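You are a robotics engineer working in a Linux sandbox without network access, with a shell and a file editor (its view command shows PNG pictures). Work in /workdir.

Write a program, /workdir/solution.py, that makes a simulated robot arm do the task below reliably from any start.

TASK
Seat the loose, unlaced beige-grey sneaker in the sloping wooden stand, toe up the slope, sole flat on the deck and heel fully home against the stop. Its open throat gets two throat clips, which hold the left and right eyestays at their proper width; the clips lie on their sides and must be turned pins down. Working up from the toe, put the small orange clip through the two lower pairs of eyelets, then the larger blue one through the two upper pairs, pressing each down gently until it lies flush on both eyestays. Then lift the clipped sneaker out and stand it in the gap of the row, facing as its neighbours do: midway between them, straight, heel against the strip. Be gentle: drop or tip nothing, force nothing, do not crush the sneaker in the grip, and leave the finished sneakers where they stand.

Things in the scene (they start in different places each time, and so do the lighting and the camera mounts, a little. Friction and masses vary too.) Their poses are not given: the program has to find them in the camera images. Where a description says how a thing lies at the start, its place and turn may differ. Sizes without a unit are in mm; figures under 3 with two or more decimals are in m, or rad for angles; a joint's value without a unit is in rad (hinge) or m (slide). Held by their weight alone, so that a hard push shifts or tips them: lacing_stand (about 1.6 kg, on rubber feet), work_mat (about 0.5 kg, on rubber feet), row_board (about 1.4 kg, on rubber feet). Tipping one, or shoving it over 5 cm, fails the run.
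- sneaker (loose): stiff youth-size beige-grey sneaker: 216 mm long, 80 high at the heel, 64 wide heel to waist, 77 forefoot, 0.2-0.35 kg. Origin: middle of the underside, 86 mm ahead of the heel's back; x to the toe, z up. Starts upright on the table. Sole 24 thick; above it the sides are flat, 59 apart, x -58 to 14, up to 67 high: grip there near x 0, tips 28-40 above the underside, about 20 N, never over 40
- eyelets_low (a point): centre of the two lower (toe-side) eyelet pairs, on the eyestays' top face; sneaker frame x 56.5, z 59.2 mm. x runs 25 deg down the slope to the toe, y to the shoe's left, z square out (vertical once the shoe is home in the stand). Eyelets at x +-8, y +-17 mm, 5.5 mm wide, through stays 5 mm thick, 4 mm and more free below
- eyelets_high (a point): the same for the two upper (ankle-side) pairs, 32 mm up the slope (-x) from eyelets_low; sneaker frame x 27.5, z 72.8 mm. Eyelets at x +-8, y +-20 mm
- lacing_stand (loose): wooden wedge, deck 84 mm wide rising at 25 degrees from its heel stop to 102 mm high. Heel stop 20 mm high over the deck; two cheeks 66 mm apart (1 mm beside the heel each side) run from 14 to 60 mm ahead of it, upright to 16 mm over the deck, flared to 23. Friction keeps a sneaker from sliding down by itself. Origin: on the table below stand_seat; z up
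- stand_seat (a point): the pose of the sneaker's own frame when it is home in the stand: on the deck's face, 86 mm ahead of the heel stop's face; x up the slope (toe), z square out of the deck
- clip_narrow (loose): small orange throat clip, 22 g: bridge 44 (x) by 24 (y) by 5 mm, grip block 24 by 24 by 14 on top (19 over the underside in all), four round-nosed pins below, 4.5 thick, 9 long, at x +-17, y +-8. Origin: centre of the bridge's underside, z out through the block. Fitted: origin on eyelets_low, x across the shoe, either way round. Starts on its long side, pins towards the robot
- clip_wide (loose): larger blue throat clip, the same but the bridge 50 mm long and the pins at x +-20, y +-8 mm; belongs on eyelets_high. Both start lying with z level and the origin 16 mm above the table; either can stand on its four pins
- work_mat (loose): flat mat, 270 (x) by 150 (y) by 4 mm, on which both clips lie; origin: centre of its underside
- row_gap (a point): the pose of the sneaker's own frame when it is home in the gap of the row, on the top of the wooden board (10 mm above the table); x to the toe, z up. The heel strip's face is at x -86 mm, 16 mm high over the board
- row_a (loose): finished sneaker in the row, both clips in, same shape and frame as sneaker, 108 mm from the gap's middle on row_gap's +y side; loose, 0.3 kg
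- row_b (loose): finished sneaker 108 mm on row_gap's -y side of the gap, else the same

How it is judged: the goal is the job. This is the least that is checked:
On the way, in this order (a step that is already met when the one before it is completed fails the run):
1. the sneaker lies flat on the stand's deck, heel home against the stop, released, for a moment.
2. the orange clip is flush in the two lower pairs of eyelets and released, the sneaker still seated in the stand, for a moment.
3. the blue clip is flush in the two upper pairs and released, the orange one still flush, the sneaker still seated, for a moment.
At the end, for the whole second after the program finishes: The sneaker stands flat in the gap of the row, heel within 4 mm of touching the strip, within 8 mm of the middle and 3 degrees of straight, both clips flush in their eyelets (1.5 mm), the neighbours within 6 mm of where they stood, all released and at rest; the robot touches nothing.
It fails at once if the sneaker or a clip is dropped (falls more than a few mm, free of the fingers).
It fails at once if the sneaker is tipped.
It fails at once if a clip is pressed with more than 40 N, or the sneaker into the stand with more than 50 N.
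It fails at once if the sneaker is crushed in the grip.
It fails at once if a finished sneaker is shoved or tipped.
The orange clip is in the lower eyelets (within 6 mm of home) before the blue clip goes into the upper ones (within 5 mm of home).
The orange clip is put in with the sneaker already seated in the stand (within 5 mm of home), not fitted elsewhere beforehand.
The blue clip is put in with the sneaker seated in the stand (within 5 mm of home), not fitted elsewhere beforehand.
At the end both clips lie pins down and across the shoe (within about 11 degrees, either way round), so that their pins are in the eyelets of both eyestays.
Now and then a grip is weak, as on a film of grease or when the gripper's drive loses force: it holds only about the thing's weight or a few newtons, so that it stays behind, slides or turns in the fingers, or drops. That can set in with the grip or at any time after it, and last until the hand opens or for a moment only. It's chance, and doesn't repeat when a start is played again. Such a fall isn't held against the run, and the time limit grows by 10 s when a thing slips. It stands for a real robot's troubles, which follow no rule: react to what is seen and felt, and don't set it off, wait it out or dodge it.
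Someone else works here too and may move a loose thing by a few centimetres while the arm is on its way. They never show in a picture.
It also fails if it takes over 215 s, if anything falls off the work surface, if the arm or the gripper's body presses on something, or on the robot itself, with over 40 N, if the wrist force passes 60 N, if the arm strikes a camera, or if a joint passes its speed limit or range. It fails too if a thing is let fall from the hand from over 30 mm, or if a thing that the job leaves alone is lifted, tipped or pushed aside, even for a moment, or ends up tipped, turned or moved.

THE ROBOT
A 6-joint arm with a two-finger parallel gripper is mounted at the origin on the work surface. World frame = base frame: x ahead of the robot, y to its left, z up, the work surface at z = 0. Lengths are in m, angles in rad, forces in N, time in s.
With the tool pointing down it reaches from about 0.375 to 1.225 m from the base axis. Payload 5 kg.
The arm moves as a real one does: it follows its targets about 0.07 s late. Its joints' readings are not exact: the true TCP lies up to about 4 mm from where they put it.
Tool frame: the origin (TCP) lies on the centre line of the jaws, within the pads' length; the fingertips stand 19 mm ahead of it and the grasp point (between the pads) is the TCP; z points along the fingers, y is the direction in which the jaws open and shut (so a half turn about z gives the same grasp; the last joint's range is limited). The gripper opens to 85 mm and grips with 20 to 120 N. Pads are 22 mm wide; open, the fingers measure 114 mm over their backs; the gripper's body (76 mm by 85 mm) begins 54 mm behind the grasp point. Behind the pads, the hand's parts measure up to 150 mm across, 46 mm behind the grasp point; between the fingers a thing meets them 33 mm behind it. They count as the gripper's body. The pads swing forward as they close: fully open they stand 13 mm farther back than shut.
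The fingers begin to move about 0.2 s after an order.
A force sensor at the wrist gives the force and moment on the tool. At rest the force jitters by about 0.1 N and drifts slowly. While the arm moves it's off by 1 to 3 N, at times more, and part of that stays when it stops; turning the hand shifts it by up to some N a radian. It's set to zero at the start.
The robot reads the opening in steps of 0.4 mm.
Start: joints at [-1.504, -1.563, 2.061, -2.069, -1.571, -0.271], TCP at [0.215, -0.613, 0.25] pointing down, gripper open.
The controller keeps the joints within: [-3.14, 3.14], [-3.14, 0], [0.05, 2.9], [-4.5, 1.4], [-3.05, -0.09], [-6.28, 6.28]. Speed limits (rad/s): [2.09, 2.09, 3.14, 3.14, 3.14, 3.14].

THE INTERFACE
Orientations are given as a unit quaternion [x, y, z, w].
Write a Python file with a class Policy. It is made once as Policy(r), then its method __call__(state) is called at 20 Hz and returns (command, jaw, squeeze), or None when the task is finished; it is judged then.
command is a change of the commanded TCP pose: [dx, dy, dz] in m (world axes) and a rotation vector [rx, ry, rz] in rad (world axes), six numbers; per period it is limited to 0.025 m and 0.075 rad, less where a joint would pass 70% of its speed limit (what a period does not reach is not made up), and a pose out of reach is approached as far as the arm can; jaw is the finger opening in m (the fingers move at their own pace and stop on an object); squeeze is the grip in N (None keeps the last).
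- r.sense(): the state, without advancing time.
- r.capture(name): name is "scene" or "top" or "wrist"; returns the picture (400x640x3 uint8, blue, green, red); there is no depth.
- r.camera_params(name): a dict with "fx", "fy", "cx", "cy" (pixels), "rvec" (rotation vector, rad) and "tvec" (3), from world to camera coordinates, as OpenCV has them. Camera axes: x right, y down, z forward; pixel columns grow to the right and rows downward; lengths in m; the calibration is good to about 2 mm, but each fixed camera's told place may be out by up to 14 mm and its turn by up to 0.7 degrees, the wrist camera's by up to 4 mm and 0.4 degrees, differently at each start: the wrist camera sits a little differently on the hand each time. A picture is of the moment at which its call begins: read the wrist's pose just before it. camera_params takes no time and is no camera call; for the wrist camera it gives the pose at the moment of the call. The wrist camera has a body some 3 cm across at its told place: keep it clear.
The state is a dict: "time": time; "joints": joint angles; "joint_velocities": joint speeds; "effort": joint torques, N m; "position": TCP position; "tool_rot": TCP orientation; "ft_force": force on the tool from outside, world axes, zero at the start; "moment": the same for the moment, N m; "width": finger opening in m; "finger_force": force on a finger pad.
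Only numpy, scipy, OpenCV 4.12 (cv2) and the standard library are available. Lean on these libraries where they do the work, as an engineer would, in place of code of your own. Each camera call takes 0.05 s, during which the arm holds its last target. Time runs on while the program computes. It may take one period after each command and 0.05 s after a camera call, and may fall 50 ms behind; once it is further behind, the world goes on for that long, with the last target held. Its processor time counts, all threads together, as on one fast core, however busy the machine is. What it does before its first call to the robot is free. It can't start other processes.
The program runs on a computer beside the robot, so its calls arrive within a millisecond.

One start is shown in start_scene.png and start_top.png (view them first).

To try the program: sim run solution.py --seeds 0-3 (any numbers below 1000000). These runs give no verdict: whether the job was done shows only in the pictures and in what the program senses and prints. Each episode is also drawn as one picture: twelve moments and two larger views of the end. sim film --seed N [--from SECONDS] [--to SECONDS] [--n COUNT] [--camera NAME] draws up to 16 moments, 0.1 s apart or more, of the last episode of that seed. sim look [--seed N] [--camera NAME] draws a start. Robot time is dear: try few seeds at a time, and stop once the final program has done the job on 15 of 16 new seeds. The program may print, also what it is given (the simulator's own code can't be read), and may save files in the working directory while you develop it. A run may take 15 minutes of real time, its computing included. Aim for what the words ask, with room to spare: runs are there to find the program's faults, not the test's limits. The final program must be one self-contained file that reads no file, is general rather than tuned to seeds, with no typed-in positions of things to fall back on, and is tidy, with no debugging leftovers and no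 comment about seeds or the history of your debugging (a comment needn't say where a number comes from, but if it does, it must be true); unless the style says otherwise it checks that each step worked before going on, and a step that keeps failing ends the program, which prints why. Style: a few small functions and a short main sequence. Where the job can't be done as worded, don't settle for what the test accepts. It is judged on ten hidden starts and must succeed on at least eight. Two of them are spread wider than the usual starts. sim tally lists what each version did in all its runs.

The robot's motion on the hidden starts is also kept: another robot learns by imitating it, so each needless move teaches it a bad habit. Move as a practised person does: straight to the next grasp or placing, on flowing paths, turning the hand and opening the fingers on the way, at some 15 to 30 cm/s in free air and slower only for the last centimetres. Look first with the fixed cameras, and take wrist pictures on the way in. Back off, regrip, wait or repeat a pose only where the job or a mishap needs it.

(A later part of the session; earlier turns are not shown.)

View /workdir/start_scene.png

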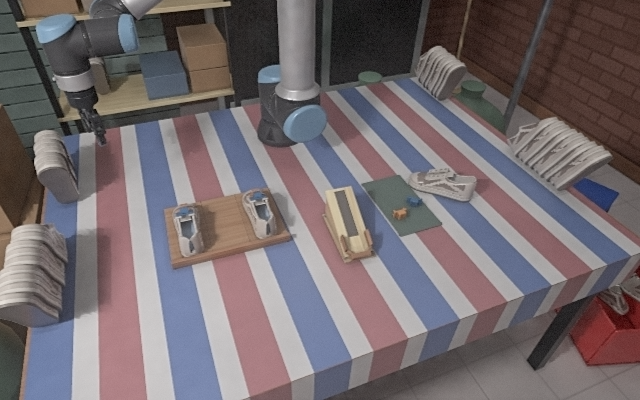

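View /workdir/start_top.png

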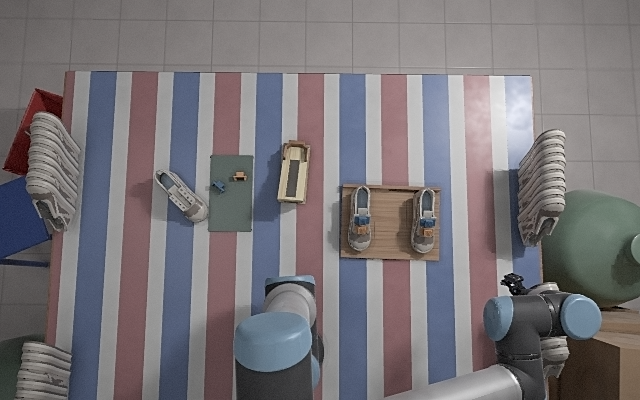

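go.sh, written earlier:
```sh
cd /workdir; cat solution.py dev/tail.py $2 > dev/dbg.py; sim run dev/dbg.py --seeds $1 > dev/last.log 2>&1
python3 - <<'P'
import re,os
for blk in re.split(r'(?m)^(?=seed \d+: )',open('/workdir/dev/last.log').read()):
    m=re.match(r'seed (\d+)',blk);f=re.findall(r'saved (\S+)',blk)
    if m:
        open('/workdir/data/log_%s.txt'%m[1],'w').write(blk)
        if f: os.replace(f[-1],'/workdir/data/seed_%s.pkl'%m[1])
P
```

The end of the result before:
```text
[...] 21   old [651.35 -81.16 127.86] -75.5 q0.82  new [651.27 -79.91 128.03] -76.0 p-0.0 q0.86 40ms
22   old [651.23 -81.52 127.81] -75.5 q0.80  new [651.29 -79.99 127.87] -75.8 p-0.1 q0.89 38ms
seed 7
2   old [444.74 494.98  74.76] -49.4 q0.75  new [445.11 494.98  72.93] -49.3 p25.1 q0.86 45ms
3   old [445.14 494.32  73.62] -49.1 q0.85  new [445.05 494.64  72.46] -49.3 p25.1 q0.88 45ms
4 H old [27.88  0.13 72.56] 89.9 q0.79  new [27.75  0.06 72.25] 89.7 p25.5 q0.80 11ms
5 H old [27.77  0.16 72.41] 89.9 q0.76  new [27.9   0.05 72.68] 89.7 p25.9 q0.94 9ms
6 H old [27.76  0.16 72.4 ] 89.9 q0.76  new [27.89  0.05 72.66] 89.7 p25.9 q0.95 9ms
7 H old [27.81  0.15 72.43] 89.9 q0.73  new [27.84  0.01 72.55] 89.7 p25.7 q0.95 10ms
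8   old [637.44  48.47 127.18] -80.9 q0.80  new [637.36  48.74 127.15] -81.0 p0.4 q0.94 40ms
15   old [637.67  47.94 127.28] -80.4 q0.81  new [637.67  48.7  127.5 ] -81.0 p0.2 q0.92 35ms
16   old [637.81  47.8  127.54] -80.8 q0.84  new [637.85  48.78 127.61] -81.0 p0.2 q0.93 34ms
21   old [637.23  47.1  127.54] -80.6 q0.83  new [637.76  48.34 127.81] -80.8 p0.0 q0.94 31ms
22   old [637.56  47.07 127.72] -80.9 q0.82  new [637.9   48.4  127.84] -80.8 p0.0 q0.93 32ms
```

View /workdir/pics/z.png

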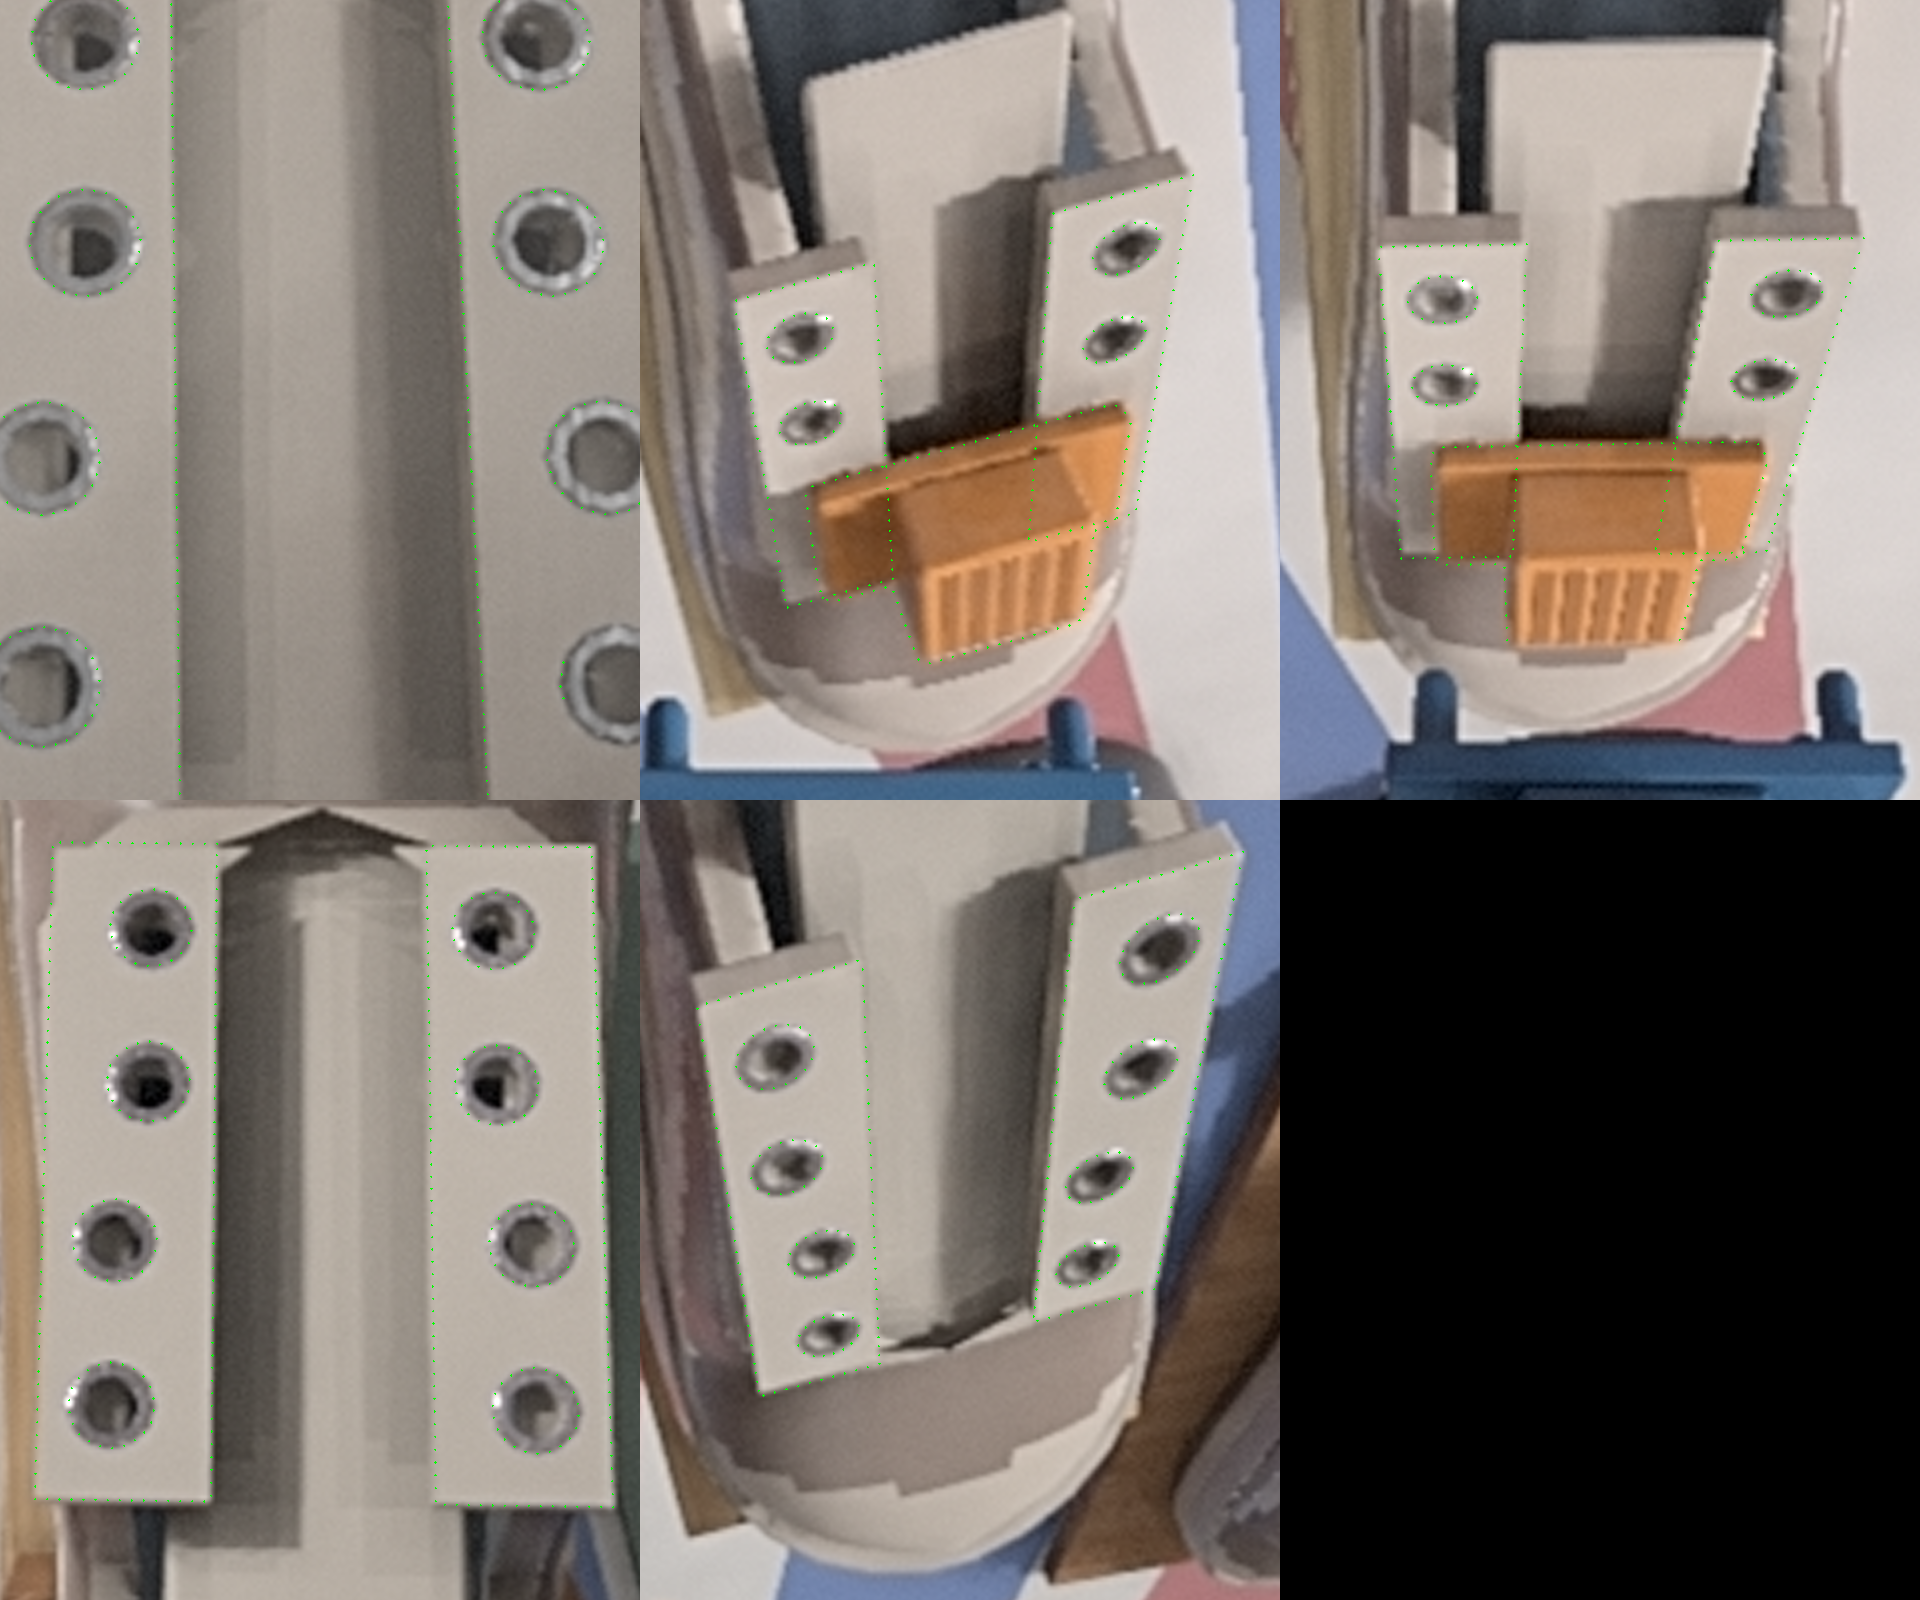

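```bash
cd /workdir && cat -n solution.py | sed -n 1,480p
```

```bash
cd /workdir && cat -n solution.py | sed -n 481,1000p
```

```bash
cd /workdir && cat dev/go.sh dev/tail.py dev/show.py dev/tr.py dev/u.py; ls dev data
```

```text
     1	"""Seat a sneaker in the lacing stand, fit its two throat clips and stand it in the row.
     2	
     3	The fixed cameras give rough poses; wrist pictures taken on the way in refine them by fitting
     4	outlines of known parts, and the last millimetres of every placing go by touch. A clip is taken
     5	with the hand leaning at about 45 degrees, so that half a turn of the wrist brings it pins down.
     6	Poses are 4x4 matrices; motions are generators that yield one command per period.
     7	"""
     8	import contextlib
     9	import itertools
    10	from collections import deque, namedtuple
    11	
    12	import cv2
    13	import numpy as np
    14	from scipy.linalg import eigvalsh
    15	from scipy.optimize import least_squares
    16	from scipy.spatial.transform import Rotation
    17	
    18	cv2.setNumThreads(1)
    19	inv, norm = np.linalg.inv, np.linalg.norm
    20	MM, DEG, PERIOD = 1e-3, np.pi / 180, 0.05
    21	
    22	
    23	class Mishap(Exception):
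    24	    """A step did not work out; the message says why."""
    25	
    26	
    27	class Slip(Mishap):
    28	    """The hold on a thing has weakened or shifted."""
    29	
    30	
    31	class Stuck(Exception):
    32	    """The job can't go on; the message says why."""
    33	
    34	
    35	# ---------------------------------------------------------------- geometry
    36	
    37	def frame(xyz=(0, 0, 0), rotvec=(0, 0, 0)):
    38	    pose = np.eye(4)
    39	    pose[:3, :3] = cv2.Rodrigues(np.array(rotvec, float))[0]
    40	    pose[:3, 3] = xyz
    41	    return pose
    42	
    43	
    44	def shift(x=0, y=0, z=0):
    45	    return frame((x, y, z))
    46	
    47	
    48	def turn(x=0, y=0, z=0):
    49	    return frame(rotvec=(x, y, z))
    50	
    51	
    52	def apply(pose, points):
    53	    return points @ pose[:3, :3].T + pose[:3, 3]
    54	
    55	
    56	def rotation(pose):
    57	    return Rotation.from_matrix(pose[:3, :3]).as_rotvec()
    58	
    59	
    60	def heading(vector):
    61	    return np.arctan2(vector[1], vector[0])
    62	
    63	
    64	def upright(pose):
    65	    """The world's axes at the pose's origin."""
    66	    return shift(*pose[:3, 3])
    67	
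    68	
    69	def apart(a, b):
    70	    return norm(a[:3, 3] - b[:3, 3])
    71	
    72	
    73	def differs(a, b, distance, angle):
    74	    return apart(a, b) > distance or norm(rotation(inv(a) @ b)) > angle
    75	
    76	
    77	def grid(x, y, z):
    78	    """All combinations of coordinates given in mm."""
    79	    return np.array(list(itertools.product(x, y, z)), float) * MM
    80	
    81	
    82	def box(x, y, z, bevel=0.0):
    83	    corners = grid(x, y, z)
    84	    inward = np.sign(corners.mean(0) - corners) * bevel * MM
    85	    return np.unique(np.vstack([corners + inward * keep for keep in 1 - np.eye(3)]), axis=0)
    86	
    87	
    88	def ring(x, y, z, radius):
    89	    angles = np.arange(16) * np.pi / 8
    90	    return np.c_[x + radius * np.cos(angles), y + radius * np.sin(angles), np.full(16, z)] * MM
    91	
    92	
    93	# ---------------------------------------------------------------- colours
    94	
    95	def tint(hues, faint, full, most=2.0):
    96	    """A soft 0..1 test for a range of hues, growing with saturation from faint to full, on arrays of BGR values."""
    97	    def level(colours):
    98	        hue, saturation, _ = cv2.split(cv2.cvtColor(colours + 1, cv2.COLOR_BGR2HSV))
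    99	        by_hue = np.minimum(hue - hues[0], hues[1] - hue) / 6 + 0.5
   100	        by_saturation = np.minimum((saturation - faint) / (full - faint), (most - saturation) / 0.08)
   101	        return np.minimum(by_hue, by_saturation).clip(0, 1)
   102	    return level
   103	
   104	
   105	def dent(size, least, most):
   106	    """A soft 0..1 test for being darker than the surroundings within size pixels."""
   107	    def level(image):
   108	        grey = cv2.blur(cv2.cvtColor(image, cv2.COLOR_BGR2GRAY), (3, 3)).astype(np.uint8)
   109	        around = cv2.morphologyEx(grey, cv2.MORPH_CLOSE, np.ones((size, size), np.uint8))
   110	        return ((1 - least - (grey + np.float32(1)) / (around + np.float32(1))) / (most - least)).clip(0, 1)
   111	    return level
   112	
   113	
   114	def darkness(colours):
   115	    return np.maximum.reduce(cv2.split(colours)) / -60
   116	
   117	
   118	def on_plain(profiles):
   119	    """For rows of colours that run outwards across the edge of a plain face: high while still on the face."""
   120	    return 3 * (1 - norm(profiles - profiles[:, :1], axis=2) / 25).clip(0)
   121	
   122	
   123	def off_plain(profiles):
   124	    """The same for a patch within a plain face: high until the face is reached."""
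   125	    return -on_plain(profiles[:, ::-1])[:, ::-1]
   126	
   127	
   128	WOOD, BEIGE = tint((12, 55), 0.16, 0.24), tint((8, 55), 0.03, 0.055, 0.28)
   129	GREEN, INSOLE = tint((80, 185), 0.03, 0.05), tint((185, 217), 0.05, 0.09)
   130	ORANGE, BLUE = tint((10, 50), 0.13, 0.5), tint((185, 217), 0.13, 0.36)
   131	HOLE, STRIP = dent(21, 0.05, 0.35), dent(75, 0.2, 0.4)
   132	
   133	# ---------------------------------------------------------------- the things
   134	
   135	# marks: (colour test, weight, points) for a rough search; shapes: (colour test, convex parts) for an exact fit,
   136	# where parts without a test only cover the others
   137	Model = namedtuple("Model", "name marks shapes")
   138	Clip = namedtuple("Clip", "model colour half_length home")
   139	
   140	SLOPE, SEAT_HEIGHT, MAT_TOP, BOARD_TOP = 25 * DEG, 50 * MM, 4 * MM, 10 * MM
   141	
   142	
   143	def make_clip(name, colour, half_length, x, z):
   144	    ends = (5 - half_length, half_length - 5)
   145	    bridge = box((-half_length, half_length), (-12, 12), (0, 5), 1.15)
   146	    block = box((-12, 12), (-12, 12), (3, 19), 1.15)
   147	    pins = [np.vstack([ring(a, b, *level) for level in ((0, 2.25), (-6.8, 2.25), (-8.2, 1.7), (-9, 0.5))])
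   148	            for a in ends for b in (-8, 8)]
   149	    inside = np.vstack([grid((2 - half_length, half_length - 2), (-10, 0, 10), (2.5,)),
   150	                        grid((-10, 10), (-10, 10), (2.5, 17)), grid(ends, (-8, 8), (-7,))])
   151	    model = Model(name, [(colour, 1, inside)], [(colour, [bridge, block] + pins)])
   152	    return Clip(model, colour, half_length, frame((x * MM, 0, z * MM), (0, SLOPE, 0)) @ turn(z=90 * DEG))
   153	
   154	
   155	CLIPS = (make_clip("orange clip", ORANGE, 22, 56.5, 59.2), make_clip("blue clip", BLUE, 25, 27.5, 72.8))
   156	
   157	
   158	def throat(fitted, offsets=(0,)):
   159	    """The throats of sneakers standing side by side, with so many clips fitted."""
   160	    marks, rims, clips = [], [], []
   161	    for (index, clip), y in itertools.product(enumerate(CLIPS), offsets):
   162	        home, ends = shift(y=y) @ clip.home, (5 - clip.half_length, clip.half_length - 5)
   163	        if index < fitted:
   164	            tops = np.vstack([grid((-9, 9), (-9, 9), (19,)), grid((ends[0] - 2, ends[1] + 2), (-9, 9), (5,))])
   165	            marks.append((clip.colour, 1, apply(home, tops)))
   166	            clips.append((clip.colour, [apply(home, part) for part in clip.model.shapes[0][1][:2]]))
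   167	        else:
   168	            between = apply(home, grid(ends, (-14, 0, 14), (0,)))
   169	            marks += [(HOLE, 1, apply(home, grid(ends, (-8, 8), (0,)))), (HOLE, -1, between), (BEIGE, 0.3, between)]
   170	            rims += [apply(home, ring(a, b, 0, 4.1)) for a in ends for b in (-8, 8)]
   171	    stays = [apply(CLIPS[0].home, box((side * 10.5, side * 27), (-17, 49), (0,))) for side in (-1, 1)]
   172	    covers = [(None, parts) for _, parts in clips]
   173	    return Model("sneaker", marks, [(off_plain, rims), (on_plain, stays)] + covers if rims else clips)
   174	
   175	
   176	THROATS = [throat(fitted) for fitted in range(3)]
   177	SNEAKER = Model("sneaker", [
   178	    (BEIGE, 2, np.vstack([grid((0,), (-20, 0, 20), (70,)), grid((85, 100, 115), (-20, 0, 20), (38,))])),
   179	    (INSOLE, 1.5, grid((-55, -45, -35), (-5, 5), (35,))),
   180	    (BEIGE, -1, np.vstack([grid((-60, 0, 60, 110), (-52, 52), (20,)), grid((145,), (-15, 15), (20,))]))], [])
   181	STAND = Model("stand", [
   182	    (WOOD, 1, grid((-65, -40, -10, 20, 50, 80), (-25, 25), (0,))),
   183	    (STRIP, 1, grid((-24, 0, 25, 50, 80), (-11, 11), (0,))),
   184	    (STRIP, 0.5, grid((-27,), (-11, 0, 11), (0,))), (STRIP, -0.5, grid((-35, -45), (-11, 0, 11), (0,))),
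   185	    (STRIP, -0.5, grid((-10, 20, 50, 80), (-25, 25), (0,))), (WOOD, -0.5, grid((-70, -20, 30), (-70, 70), (0,)))],
   186	    [(darkness, [box((-30.5, 119.5), (-17, 17), (0,))])])
   187	NEIGHBOURS = throat(2, (-0.108, 0.108))._replace(name="row")
   188	ROW = Model("row", NEIGHBOURS.marks + [
   189	    (WOOD, 2, grid((-70, 20, 110), (-50, 0, 50), (0,))), (INSOLE, 2, grid((-55, -35), (-108, 108), (35,))),
   190	    (BEIGE, 2, grid((95, 115), (-120, -96, 96, 120), (38,)))], [])
   191	MAT = Model("mat", [
   192	    (GREEN, 1, grid((-125, -60, 0, 60, 125), (-65, 0, 65), (4,))),
   193	    (GREEN, -1, np.vstack([grid((-100, 0, 100), (-85, 85), (4,)), grid((-145, 145), (-50, 0, 50), (4,))]))], [])
   194	
   195	# Boxes (x, y and z extents in mm) that hold each thing
   196	SNEAKER_BULK = [((-87, 131), (-39, 39), (0, 36)), ((-87, 45), (-30, 30), (0, 80)), ((45, 85), (-28, 28), (0, 62)),
   197	                ((20, 76), (-18, 18), (0, 95))]
   198	STAND_BULK = [((-100, 132), (-48, 48), (-110, 0)), ((-100, -25), (-48, 48), (0, 24))]
   199	BOARD_BULK = [((-100, 150), (-160, 160), (-10, 0)), ((-100, -86), (-160, 160), (0, 16))]
   200	ROW_BULK = [(x, (y[0] + side, y[1] + side), z) for x, y, z in SNEAKER_BULK for side in (-108, 108)]
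   201	CLIP_BULK = [((-25, 25), (-12, 12), (-9, 5)), ((-12, 12), (-12, 12), (5, 19))]
   202	HAND_BULK = [((-11, 11), (-34, 34), (-30, 17)), ((-19, 19), (-68, 68), (-70, -30)), ((-40, 40), (-44, 44), (-160, -54)),
   203	             ((50, 86), (-36, 0), (-142, -106)), ((-58, 58), (-58, 58), (-330, -160))]
   204	
   205	
   206	DECK = box((-100, 132), (-45, 45), (-20, 10))
   207	
   208	
   209	def corners(bulk):
   210	    return [grid(*extents) for extents in bulk]
   211	
   212	
   213	def gap_to(points, bulk):
   214	    return min(norm(points - points.clip(low, high), axis=1).min() for low, high in np.transpose(bulk, (0, 2, 1)) * MM)
   215	
   216	
   217	def skin(bulk):
   218	    """Points spread through boxes."""
   219	    return np.vstack([grid(*(np.linspace(a, b, 2 + (b - a) // 35) for a, b in extents)) for extents in bulk])
   220	
   221	
   222	def tip_reach(width):
   223	    """How far the fingertips stand ahead of the TCP at this opening, in mm."""
   224	    return np.interp(width / MM, (0, 24, 45, 60, 72, 85), (18.7, 18.4, 16.3, 13.4, 10, 5))
   225	
   226	
   227	def pads(width):
   228	    tip, half = tip_reach(width), width / MM / 2
   229	    profile = [(side * (7 + 4 * np.cos(a)), tip - 4 + 4 * np.sin(a)) for side in (-1, 1) for a in np.arange(4) * 30 * DEG]
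   230	    profile += [(-11, tip - 37), (11, tip - 37)]
   231	    return [np.array([(x, side * y, z) for x, z in profile for y in (half, half + 6.5)]) * MM for side in (-1, 1)]
   232	
   233	
   234	def fingers(width):
   235	    tip, half = tip_reach(width), width / MM / 2
   236	    backs = [box((-8, 8), (side * half, side * (half + 14)), (tip - 40, tip - 2)) for side in (-1, 1)]
   237	    links = [box((-14, 14), (side * (half + 1), side * 70), (tip - 70, tip - 37)) for side in (-1, 1)]
   238	    return pads(width) + backs + links
   239	
   240	
   241	# ---------------------------------------------------------------- seeing
   242	
   243	class View:
   244	    """A picture, the camera that took it, and a mask of what to ignore in it."""
   245	
   246	    def __init__(self, image, focal, centre, from_world):
   247	        self.image, self.focal, self.centre, self.from_world = image.astype(np.float32), focal, centre, from_world
   248	        self.hidden = np.zeros(image.shape[:2], np.uint8)
   249	        self.levels = {}
   250	
   251	    def level(self, test):
   252	        if test not in self.levels:
   253	            self.levels[test] = test(self.image)
   254	        return self.levels[test] * (1 - self.hidden)
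   255	
   256	    def project(self, points, pose):
   257	        local = apply(self.from_world @ pose, points)
   258	        return local[:, :2] / np.maximum(local[:, 2:], 0.01) * self.focal + self.centre
   259	
   260	    def silhouette(self, parts, pose, border=0):
   261	        mask = np.zeros_like(self.hidden)
   262	        for part in parts:
   263	            cv2.fillConvexPoly(mask, cv2.convexHull(np.int32(self.project(part, pose) * 16)), 1, shift=4)
   264	        return cv2.dilate(mask, np.ones((2 * border + 1,) * 2, np.uint8))
   265	
   266	    def hide(self, parts, pose):
   267	        self.hidden |= self.silhouette(parts, pose, 2)
   268	
   269	
   270	def capture(robot, name, mount=np.eye(4)):
   271	    lens = robot.camera_params(name)
   272	    return View(robot.capture(name), np.array([lens["fx"], lens["fy"]]), np.array([lens["cx"], lens["cy"]]),
   273	                mount @ frame(lens["tvec"], lens["rvec"]))
   274	
   275	
   276	def sample(image, pixels, outside=0):
   277	    values = cv2.remap(image, np.float32(pixels).reshape(len(pixels), -1, 2), None, cv2.INTER_LINEAR, borderValue=outside)
   278	    return values.reshape(pixels.shape[:-1] + image.shape[2:])
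   279	
   280	
   281	def search(view, marks, pose, pivot, span, step, swing, notch):
   282	    """Slide the pose in the pivot's xy plane and turn it about its z until the marks best meet their colours."""
   283	    levels = {test: view.level(test) for test, _, _ in marks}
   284	    total = sum(max(weight, 0) for _, weight, _ in marks)
   285	    for _ in range(2):
   286	        x_span, y_span = np.broadcast_to(span, 2)
   287	        slides = np.mgrid[-x_span:x_span + step / 2:step, -y_span:y_span + step / 2:step].reshape(2, -1).T @ pivot[:3, :2].T
   288	        poses = [pivot @ turn(z=angle) @ inv(pivot) @ pose for angle in np.arange(-swing, swing + notch / 2, notch)]
   289	        seen_slides = np.float32(slides @ view.from_world[:3, :3].T)
   290	        scores = np.zeros((len(poses), len(slides)))
   291	        for (score, candidate), (test, weight, points) in itertools.product(zip(scores, poses), marks):
   292	            local = np.float32(apply(view.from_world @ candidate, points))
   293	            x, y, z = (local[:, None, i] + seen_slides[:, i] for i in range(3))
   294	            columns, rows = (a / z.clip(0.01) * float(f) + float(c) for a, f, c in zip((x, y), view.focal, view.centre))
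   295	            score += weight / total * cv2.remap(levels[test], columns, rows, cv2.INTER_LINEAR).mean(0)
   296	        best = np.argwhere(scores >= scores.max() - 1e-3)
   297	        i, j = best[len(best) // 2]
   298	        pose, pivot = shift(*slides[j]) @ poses[i], shift(*slides[j]) @ pivot
   299	        span, step, swing, notch = step, step / 3, notch, notch / 3
   300	    return pose, scores.max()
   301	
   302	
   303	def outline(view, parts, pose, covered):
   304	    """Points on the visible outline of a group of convex parts, and their outward normals in the picture."""
   305	    points, normals = [], []
   306	    for part in parts:
   307	        pixels = view.project(part, pose)
   308	        hull = cv2.convexHull(np.float32(pixels), returnPoints=False)[:, 0]
   309	        hull = np.append(hull, hull[0])
   310	        sides = np.diff(pixels[hull], axis=0)
   311	        lengths = norm(sides, axis=1) + 1e-9
   312	        run = np.append(0, np.cumsum(lengths))
   313	        stations = np.linspace(0, run[-1], int(np.clip(run[-1] / 3, 16, 250)), endpoint=False)
   314	        points.append(np.stack([np.interp(stations, run, axis) for axis in part[hull].T], 1))
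   315	        normals.append((sides[:, ::-1] * (1, -1) / lengths[:, None])[np.searchsorted(run, stations, "right") - 1])
   316	    points, normals = np.vstack(points), np.vstack(normals)
   317	    pixels = view.project(points, pose)
   318	    keep = (sample(view.silhouette(parts, pose), pixels + 2.5 * normals) == 0) & (sample(covered, pixels, 1) == 0)
   319	    return points[keep], normals[keep]
   320	
   321	
   322	def find_edges(view, pixels, normals, reach, test):
   323	    """Along each normal, the sharpest step out of the tested colour within reach pixels, and a 0..1 trust in it."""
   324	    steps = np.arange(-reach - 2.5, reach + 2.6, 0.5)
   325	    colours = cv2.blur(sample(view.image, pixels[:, None] + steps[:, None] * normals[:, None], (np.nan,) * 3), (3, 1))
   326	    level, light = test(colours), colours ** 2
   327	    jump = np.nan_to_num(norm(light[:, 5:-3] - light[:, 3:-5], axis=2))
   328	    peak = (jump[:, 1:-1] >= jump[:, :-2]) & (jump[:, 1:-1] >= jump[:, 2:])
   329	    contrast = jump[:, 1:-1] / (2 * colours[:, 5:-5].mean(2) + 1)
   330	    strength = np.nan_to_num(peak * contrast * (0.2 + level[:, :-10] - level[:, 10:])).clip(0)
   331	    rows, best = np.arange(len(pixels)), strength.argmax(1)
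   332	    before, at, after = (jump[rows, best + i] for i in range(3))
   333	    offsets = steps[best + 5] + (0.25 * (after - before) / (2 * at - before - after + 1e-6)).clip(-0.25, 0.25)
   334	    return pixels + offsets[:, None] * normals, (strength[rows, best] / 7).clip(0, 1)
   335	
   336	
   337	def fit(view, shapes, pose, pivot, spread, reaches=(6, 3, 2)):
   338	    """Pull a pose onto the picture's edges, given its spread in the pivot's axes.
   339	
   340	    A seventh unknown takes up the fraction of a pixel by which all edges look too far in or out.
   341	    Returns the pose with the share of the outline that is matched, in the direction where that is least.
   342	    """
   343	    def moved(x):
   344	        return pivot @ frame(x[:3], x[3:6]) @ from_pivot
   345	
   346	    def misses(x):
   347	        return ((view.project(points, moved(x)) - edges) * normals).sum(1) + x[6]
   348	
   349	    def residuals(x):
   350	        miss = misses(x)
   351	        return np.r_[trust * miss / np.sqrt(0.25 + np.abs(miss) * 4 / reach), x / spread]
   352	
   353	    change, spread, from_pivot = np.zeros(7), np.append(spread, 0.3), inv(pivot) @ pose
   354	    for reach in reaches:
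   355	        current, found = moved(change), []
   356	        covered = view.hidden | view.silhouette([p for test, parts in shapes if not test for p in parts], current, 4)
   357	        for test, parts in shapes:
   358	            points, normals = outline(view, parts, current, covered)
   359	            if test and len(points):
   360	                found.append((points, normals, *find_edges(view, view.project(points, current), normals, reach, test)))
   361	        if sum(len(group[0]) for group in found) < 20:
   362	            return pose, 0.0
   363	        points, normals, edges, trust = map(np.concatenate, zip(*found))
   364	        change = least_squares(residuals, change, x_scale=spread, method="lm", xtol=1e-3, ftol=1e-3).x
   365	    hits = normals[(np.abs(misses(change)) < 1.4) & (trust > 0.5)]
   366	    return moved(change), eigvalsh(hits.T @ hits, normals.T @ normals + np.eye(2))[0]
   367	
   368	
   369	# How far a pose may be off, along and about the axes of its pivot
   370	RESTING = np.r_[5 * MM, 5 * MM, 2 * MM, 0.25 * DEG, 0.25 * DEG, 7 * DEG]
   371	ON_TABLE = RESTING * (1, 1, 0.3, 1, 1, 1)
   372	ASKEW = np.r_[5 * MM, 5 * MM, 6 * MM, 4 * DEG, 4 * DEG, 7 * DEG]
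   373	GRIPPED = np.r_[2 * MM, 2 * MM, 0.7 * MM, 0.4 * DEG, 0.4 * DEG, 2 * DEG]
   374	
   375	
   376	def best_fit(view, model, guesses, spread, reaches=(6, 3, 2)):
   377	    fits = [fit(view, model.shapes, pose, upright(pose), spread, reaches) for pose in guesses if pose is not None]
   378	    return max(fits, key=lambda result: result[1], default=(None, 0))
   379	
   380	
   381	def find(view, model, lie):
   382	    """The rough pose of a thing anywhere within the arm's reach."""
   383	    middle = shift(x=0.58)
   384	    pose, score = search(view, model.marks, middle @ lie, middle, (0.33, 0.68), 10 * MM, np.pi, 10 * DEG)
   385	    if score < 0.4:
   386	        raise Stuck(f"the {model.name} is nowhere to be seen")
   387	    return pose
   388	
   389	
   390	def squared_up(pose):
   391	    """The pose made exactly level, or exactly as steep as the deck, if it is nearly so."""
   392	    for pitch in (0, -SLOPE):
   393	        square = upright(pose) @ turn(z=heading(pose[:3, 0])) @ turn(y=pitch)
   394	        if norm(rotation(inv(square) @ pose)) < 3 * DEG:
   395	            return square
   396	    return pose
   397	
   398	
   399	def track(view, model, pose, span=0.055, spread=RESTING):
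   400	    """The exact pose of a resting thing near where it was thought to be, or None."""
   401	    pose = squared_up(pose)
   402	    rough, score = search(view, model.marks, pose, upright(pose), span, 2.5 * MM, 25 * DEG, 5 * DEG)
   403	    exact, matched = best_fit(view, model, [pose, rough], spread)
   404	    return exact if score > 0.45 and matched > 0.5 else None
   405	
   406	
   407	def track_fallen(view, model, near):
   408	    """The exact pose of a sneaker that may have come to rest on something, or None."""
   409	    rough, _ = search(view, SNEAKER.marks, upright(near) @ shift(z=-near[2, 3]), upright(near), 0.2, 8 * MM, np.pi, 10 * DEG)
   410	    found = []
   411	    for z, roll, pitch in itertools.product((0.005, 0.025, SEAT_HEIGHT), (0, -15, 15), (0, -12, -25, 12)):
   412	        guess = rough @ shift(z=z) @ turn(x=roll * DEG, y=pitch * DEG)
   413	        found.append(search(view, model.marks, guess, upright(guess), 0.045, 3 * MM, 20 * DEG, 5 * DEG))
   414	    guesses = [pose for pose, _ in sorted(found, key=lambda result: -result[1])[:4]]
   415	    exact, matched = best_fit(view, model, guesses, ASKEW)
   416	    return exact if matched > 0.5 else None
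   417	
   418	
   419	def track_held(view, model, pose, hand):
   420	    """The exact pose of a thing that may have slid or turned between the pads, or None."""
   421	    pivot = hand @ turn(x=90 * DEG)
   422	    exact, matched = fit(view, model.shapes, pose, pivot, GRIPPED, (3, 2))
   423	    if matched < 0.55:
   424	        rough, _ = search(view, model.marks, pose, pivot, 0.03, 2 * MM, 39 * DEG, 3 * DEG)
   425	        for guess in (pose, rough):
   426	            slipped, better = fit(view, model.shapes, guess, pivot, GRIPPED * (2, 2, 1, 1, 1, 3), (8, 5, 3, 2))
   427	            if better > max(matched + 0.15, 0.5):
   428	                exact, matched = slipped, better - 0.15
   429	    return exact if matched > 0.35 else None
   430	
   431	
   432	ON_SIDE = shift(z=12 * MM) @ turn(z=90 * DEG) @ turn(x=90 * DEG)
   433	ON_PINS, ON_BACK = shift(z=9 * MM), shift(z=19 * MM) @ turn(x=np.pi)
   434	LIES = (ON_SIDE, ON_PINS, ON_BACK)
   435	
   436	
   437	def spot_clip(view, clip, near, radius, lie):
   438	    """The rough pose of a clip lying in a given way: its silhouette best matched to a patch of its colour, or None."""
   439	    level, parts, size = view.level(clip.colour), clip.model.shapes[0][1], 48
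   440	    _, labels, stats, centres = cv2.connectedComponentsWithStats(np.uint8(level > 0.25))
   441	    camera, middle = inv(view.from_world), np.array([[0, 0, 6 * MM]])
   442	    rays = np.c_[(centres - view.centre) / view.focal, np.ones(len(centres))] @ camera[:3, :3].T
   443	    depths = (MAT_TOP + 14 * MM - camera[2, 3]) / rays[:, 2]
   444	    spots = camera[:3, 3] + rays * depths[:, None]
   445	    areas = stats[:, cv2.CC_STAT_AREA] * (depths / view.focal[0] / MM) ** 2
   446	    ranges = np.where((areas > 350) & (areas < 2200), norm(spots[:, :2] - near[:2, 3], axis=1), np.inf)
   447	    best, best_score = None, 0
   448	    for label in [i for i in np.argsort(ranges)[:3] if ranges[i] < radius]:
   449	        zoom = size * depths[label] / view.focal[0] / 0.075
   450	        pixels = (np.dstack(np.mgrid[:size, :size][::-1]) - size / 2) / zoom + centres[label]
   451	        patch = sample(level * (labels == label) * view.image.max(2) ** 2, pixels)
   452	        small = View(patch, view.focal * zoom, (view.centre - centres[label]) * zoom + size / 2, view.from_world)
   453	        for yaw in np.arange(-180, 180, 12) * DEG:
   454	            pose = shift(z=MAT_TOP) @ turn(z=yaw) @ lie
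   455	            pose = shift(*(spots[label] - apply(pose, middle)[0])[:2]) @ pose
   456	            drawn = cv2.GaussianBlur(np.float32(small.silhouette(parts, pose)), (0, 0), zoom)
   457	            scores = cv2.matchTemplate(np.pad(patch, 3), drawn, cv2.TM_CCOEFF_NORMED)
   458	            if scores.max() > best_score:
   459	                best, best_score = pose, scores.max()
   460	    return best
   461	
   462	
   463	def track_clip(view, clip, near, radius, lies):
   464	    """The exact pose of a loose clip that lies in one of the given ways, or None."""
   465	    guesses = [spot_clip(view, clip, near, radius, lie) for lie in lies]
   466	    exact, matched = best_fit(view, clip.model, guesses, RESTING, (9, 5, 3, 2))
   467	    return exact if matched > 0.5 else None
   468	
   469	
   470	def lie_of(pose):
   471	    return max(LIES, key=lambda lie: lie[2, :3] @ pose[2, :3])
   472	
   473	
   474	# ---------------------------------------------------------------- moving
   475	
   476	FAST, EASY, SLOW, CREEP = 0.28, 0.16, 0.07, 0.009
   477	TURN_RATE, OPEN = 1.35, 0.085
   478	JOINT_RATES = 0.62 * np.array([2.09, 2.09, 3.14, 3.14, 3.14, 3.14])
   479	FLIP = turn(x=np.pi)
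   480	SMOOTHING = np.hanning(10)[1:-1] / np.hanning(10).sum()
```

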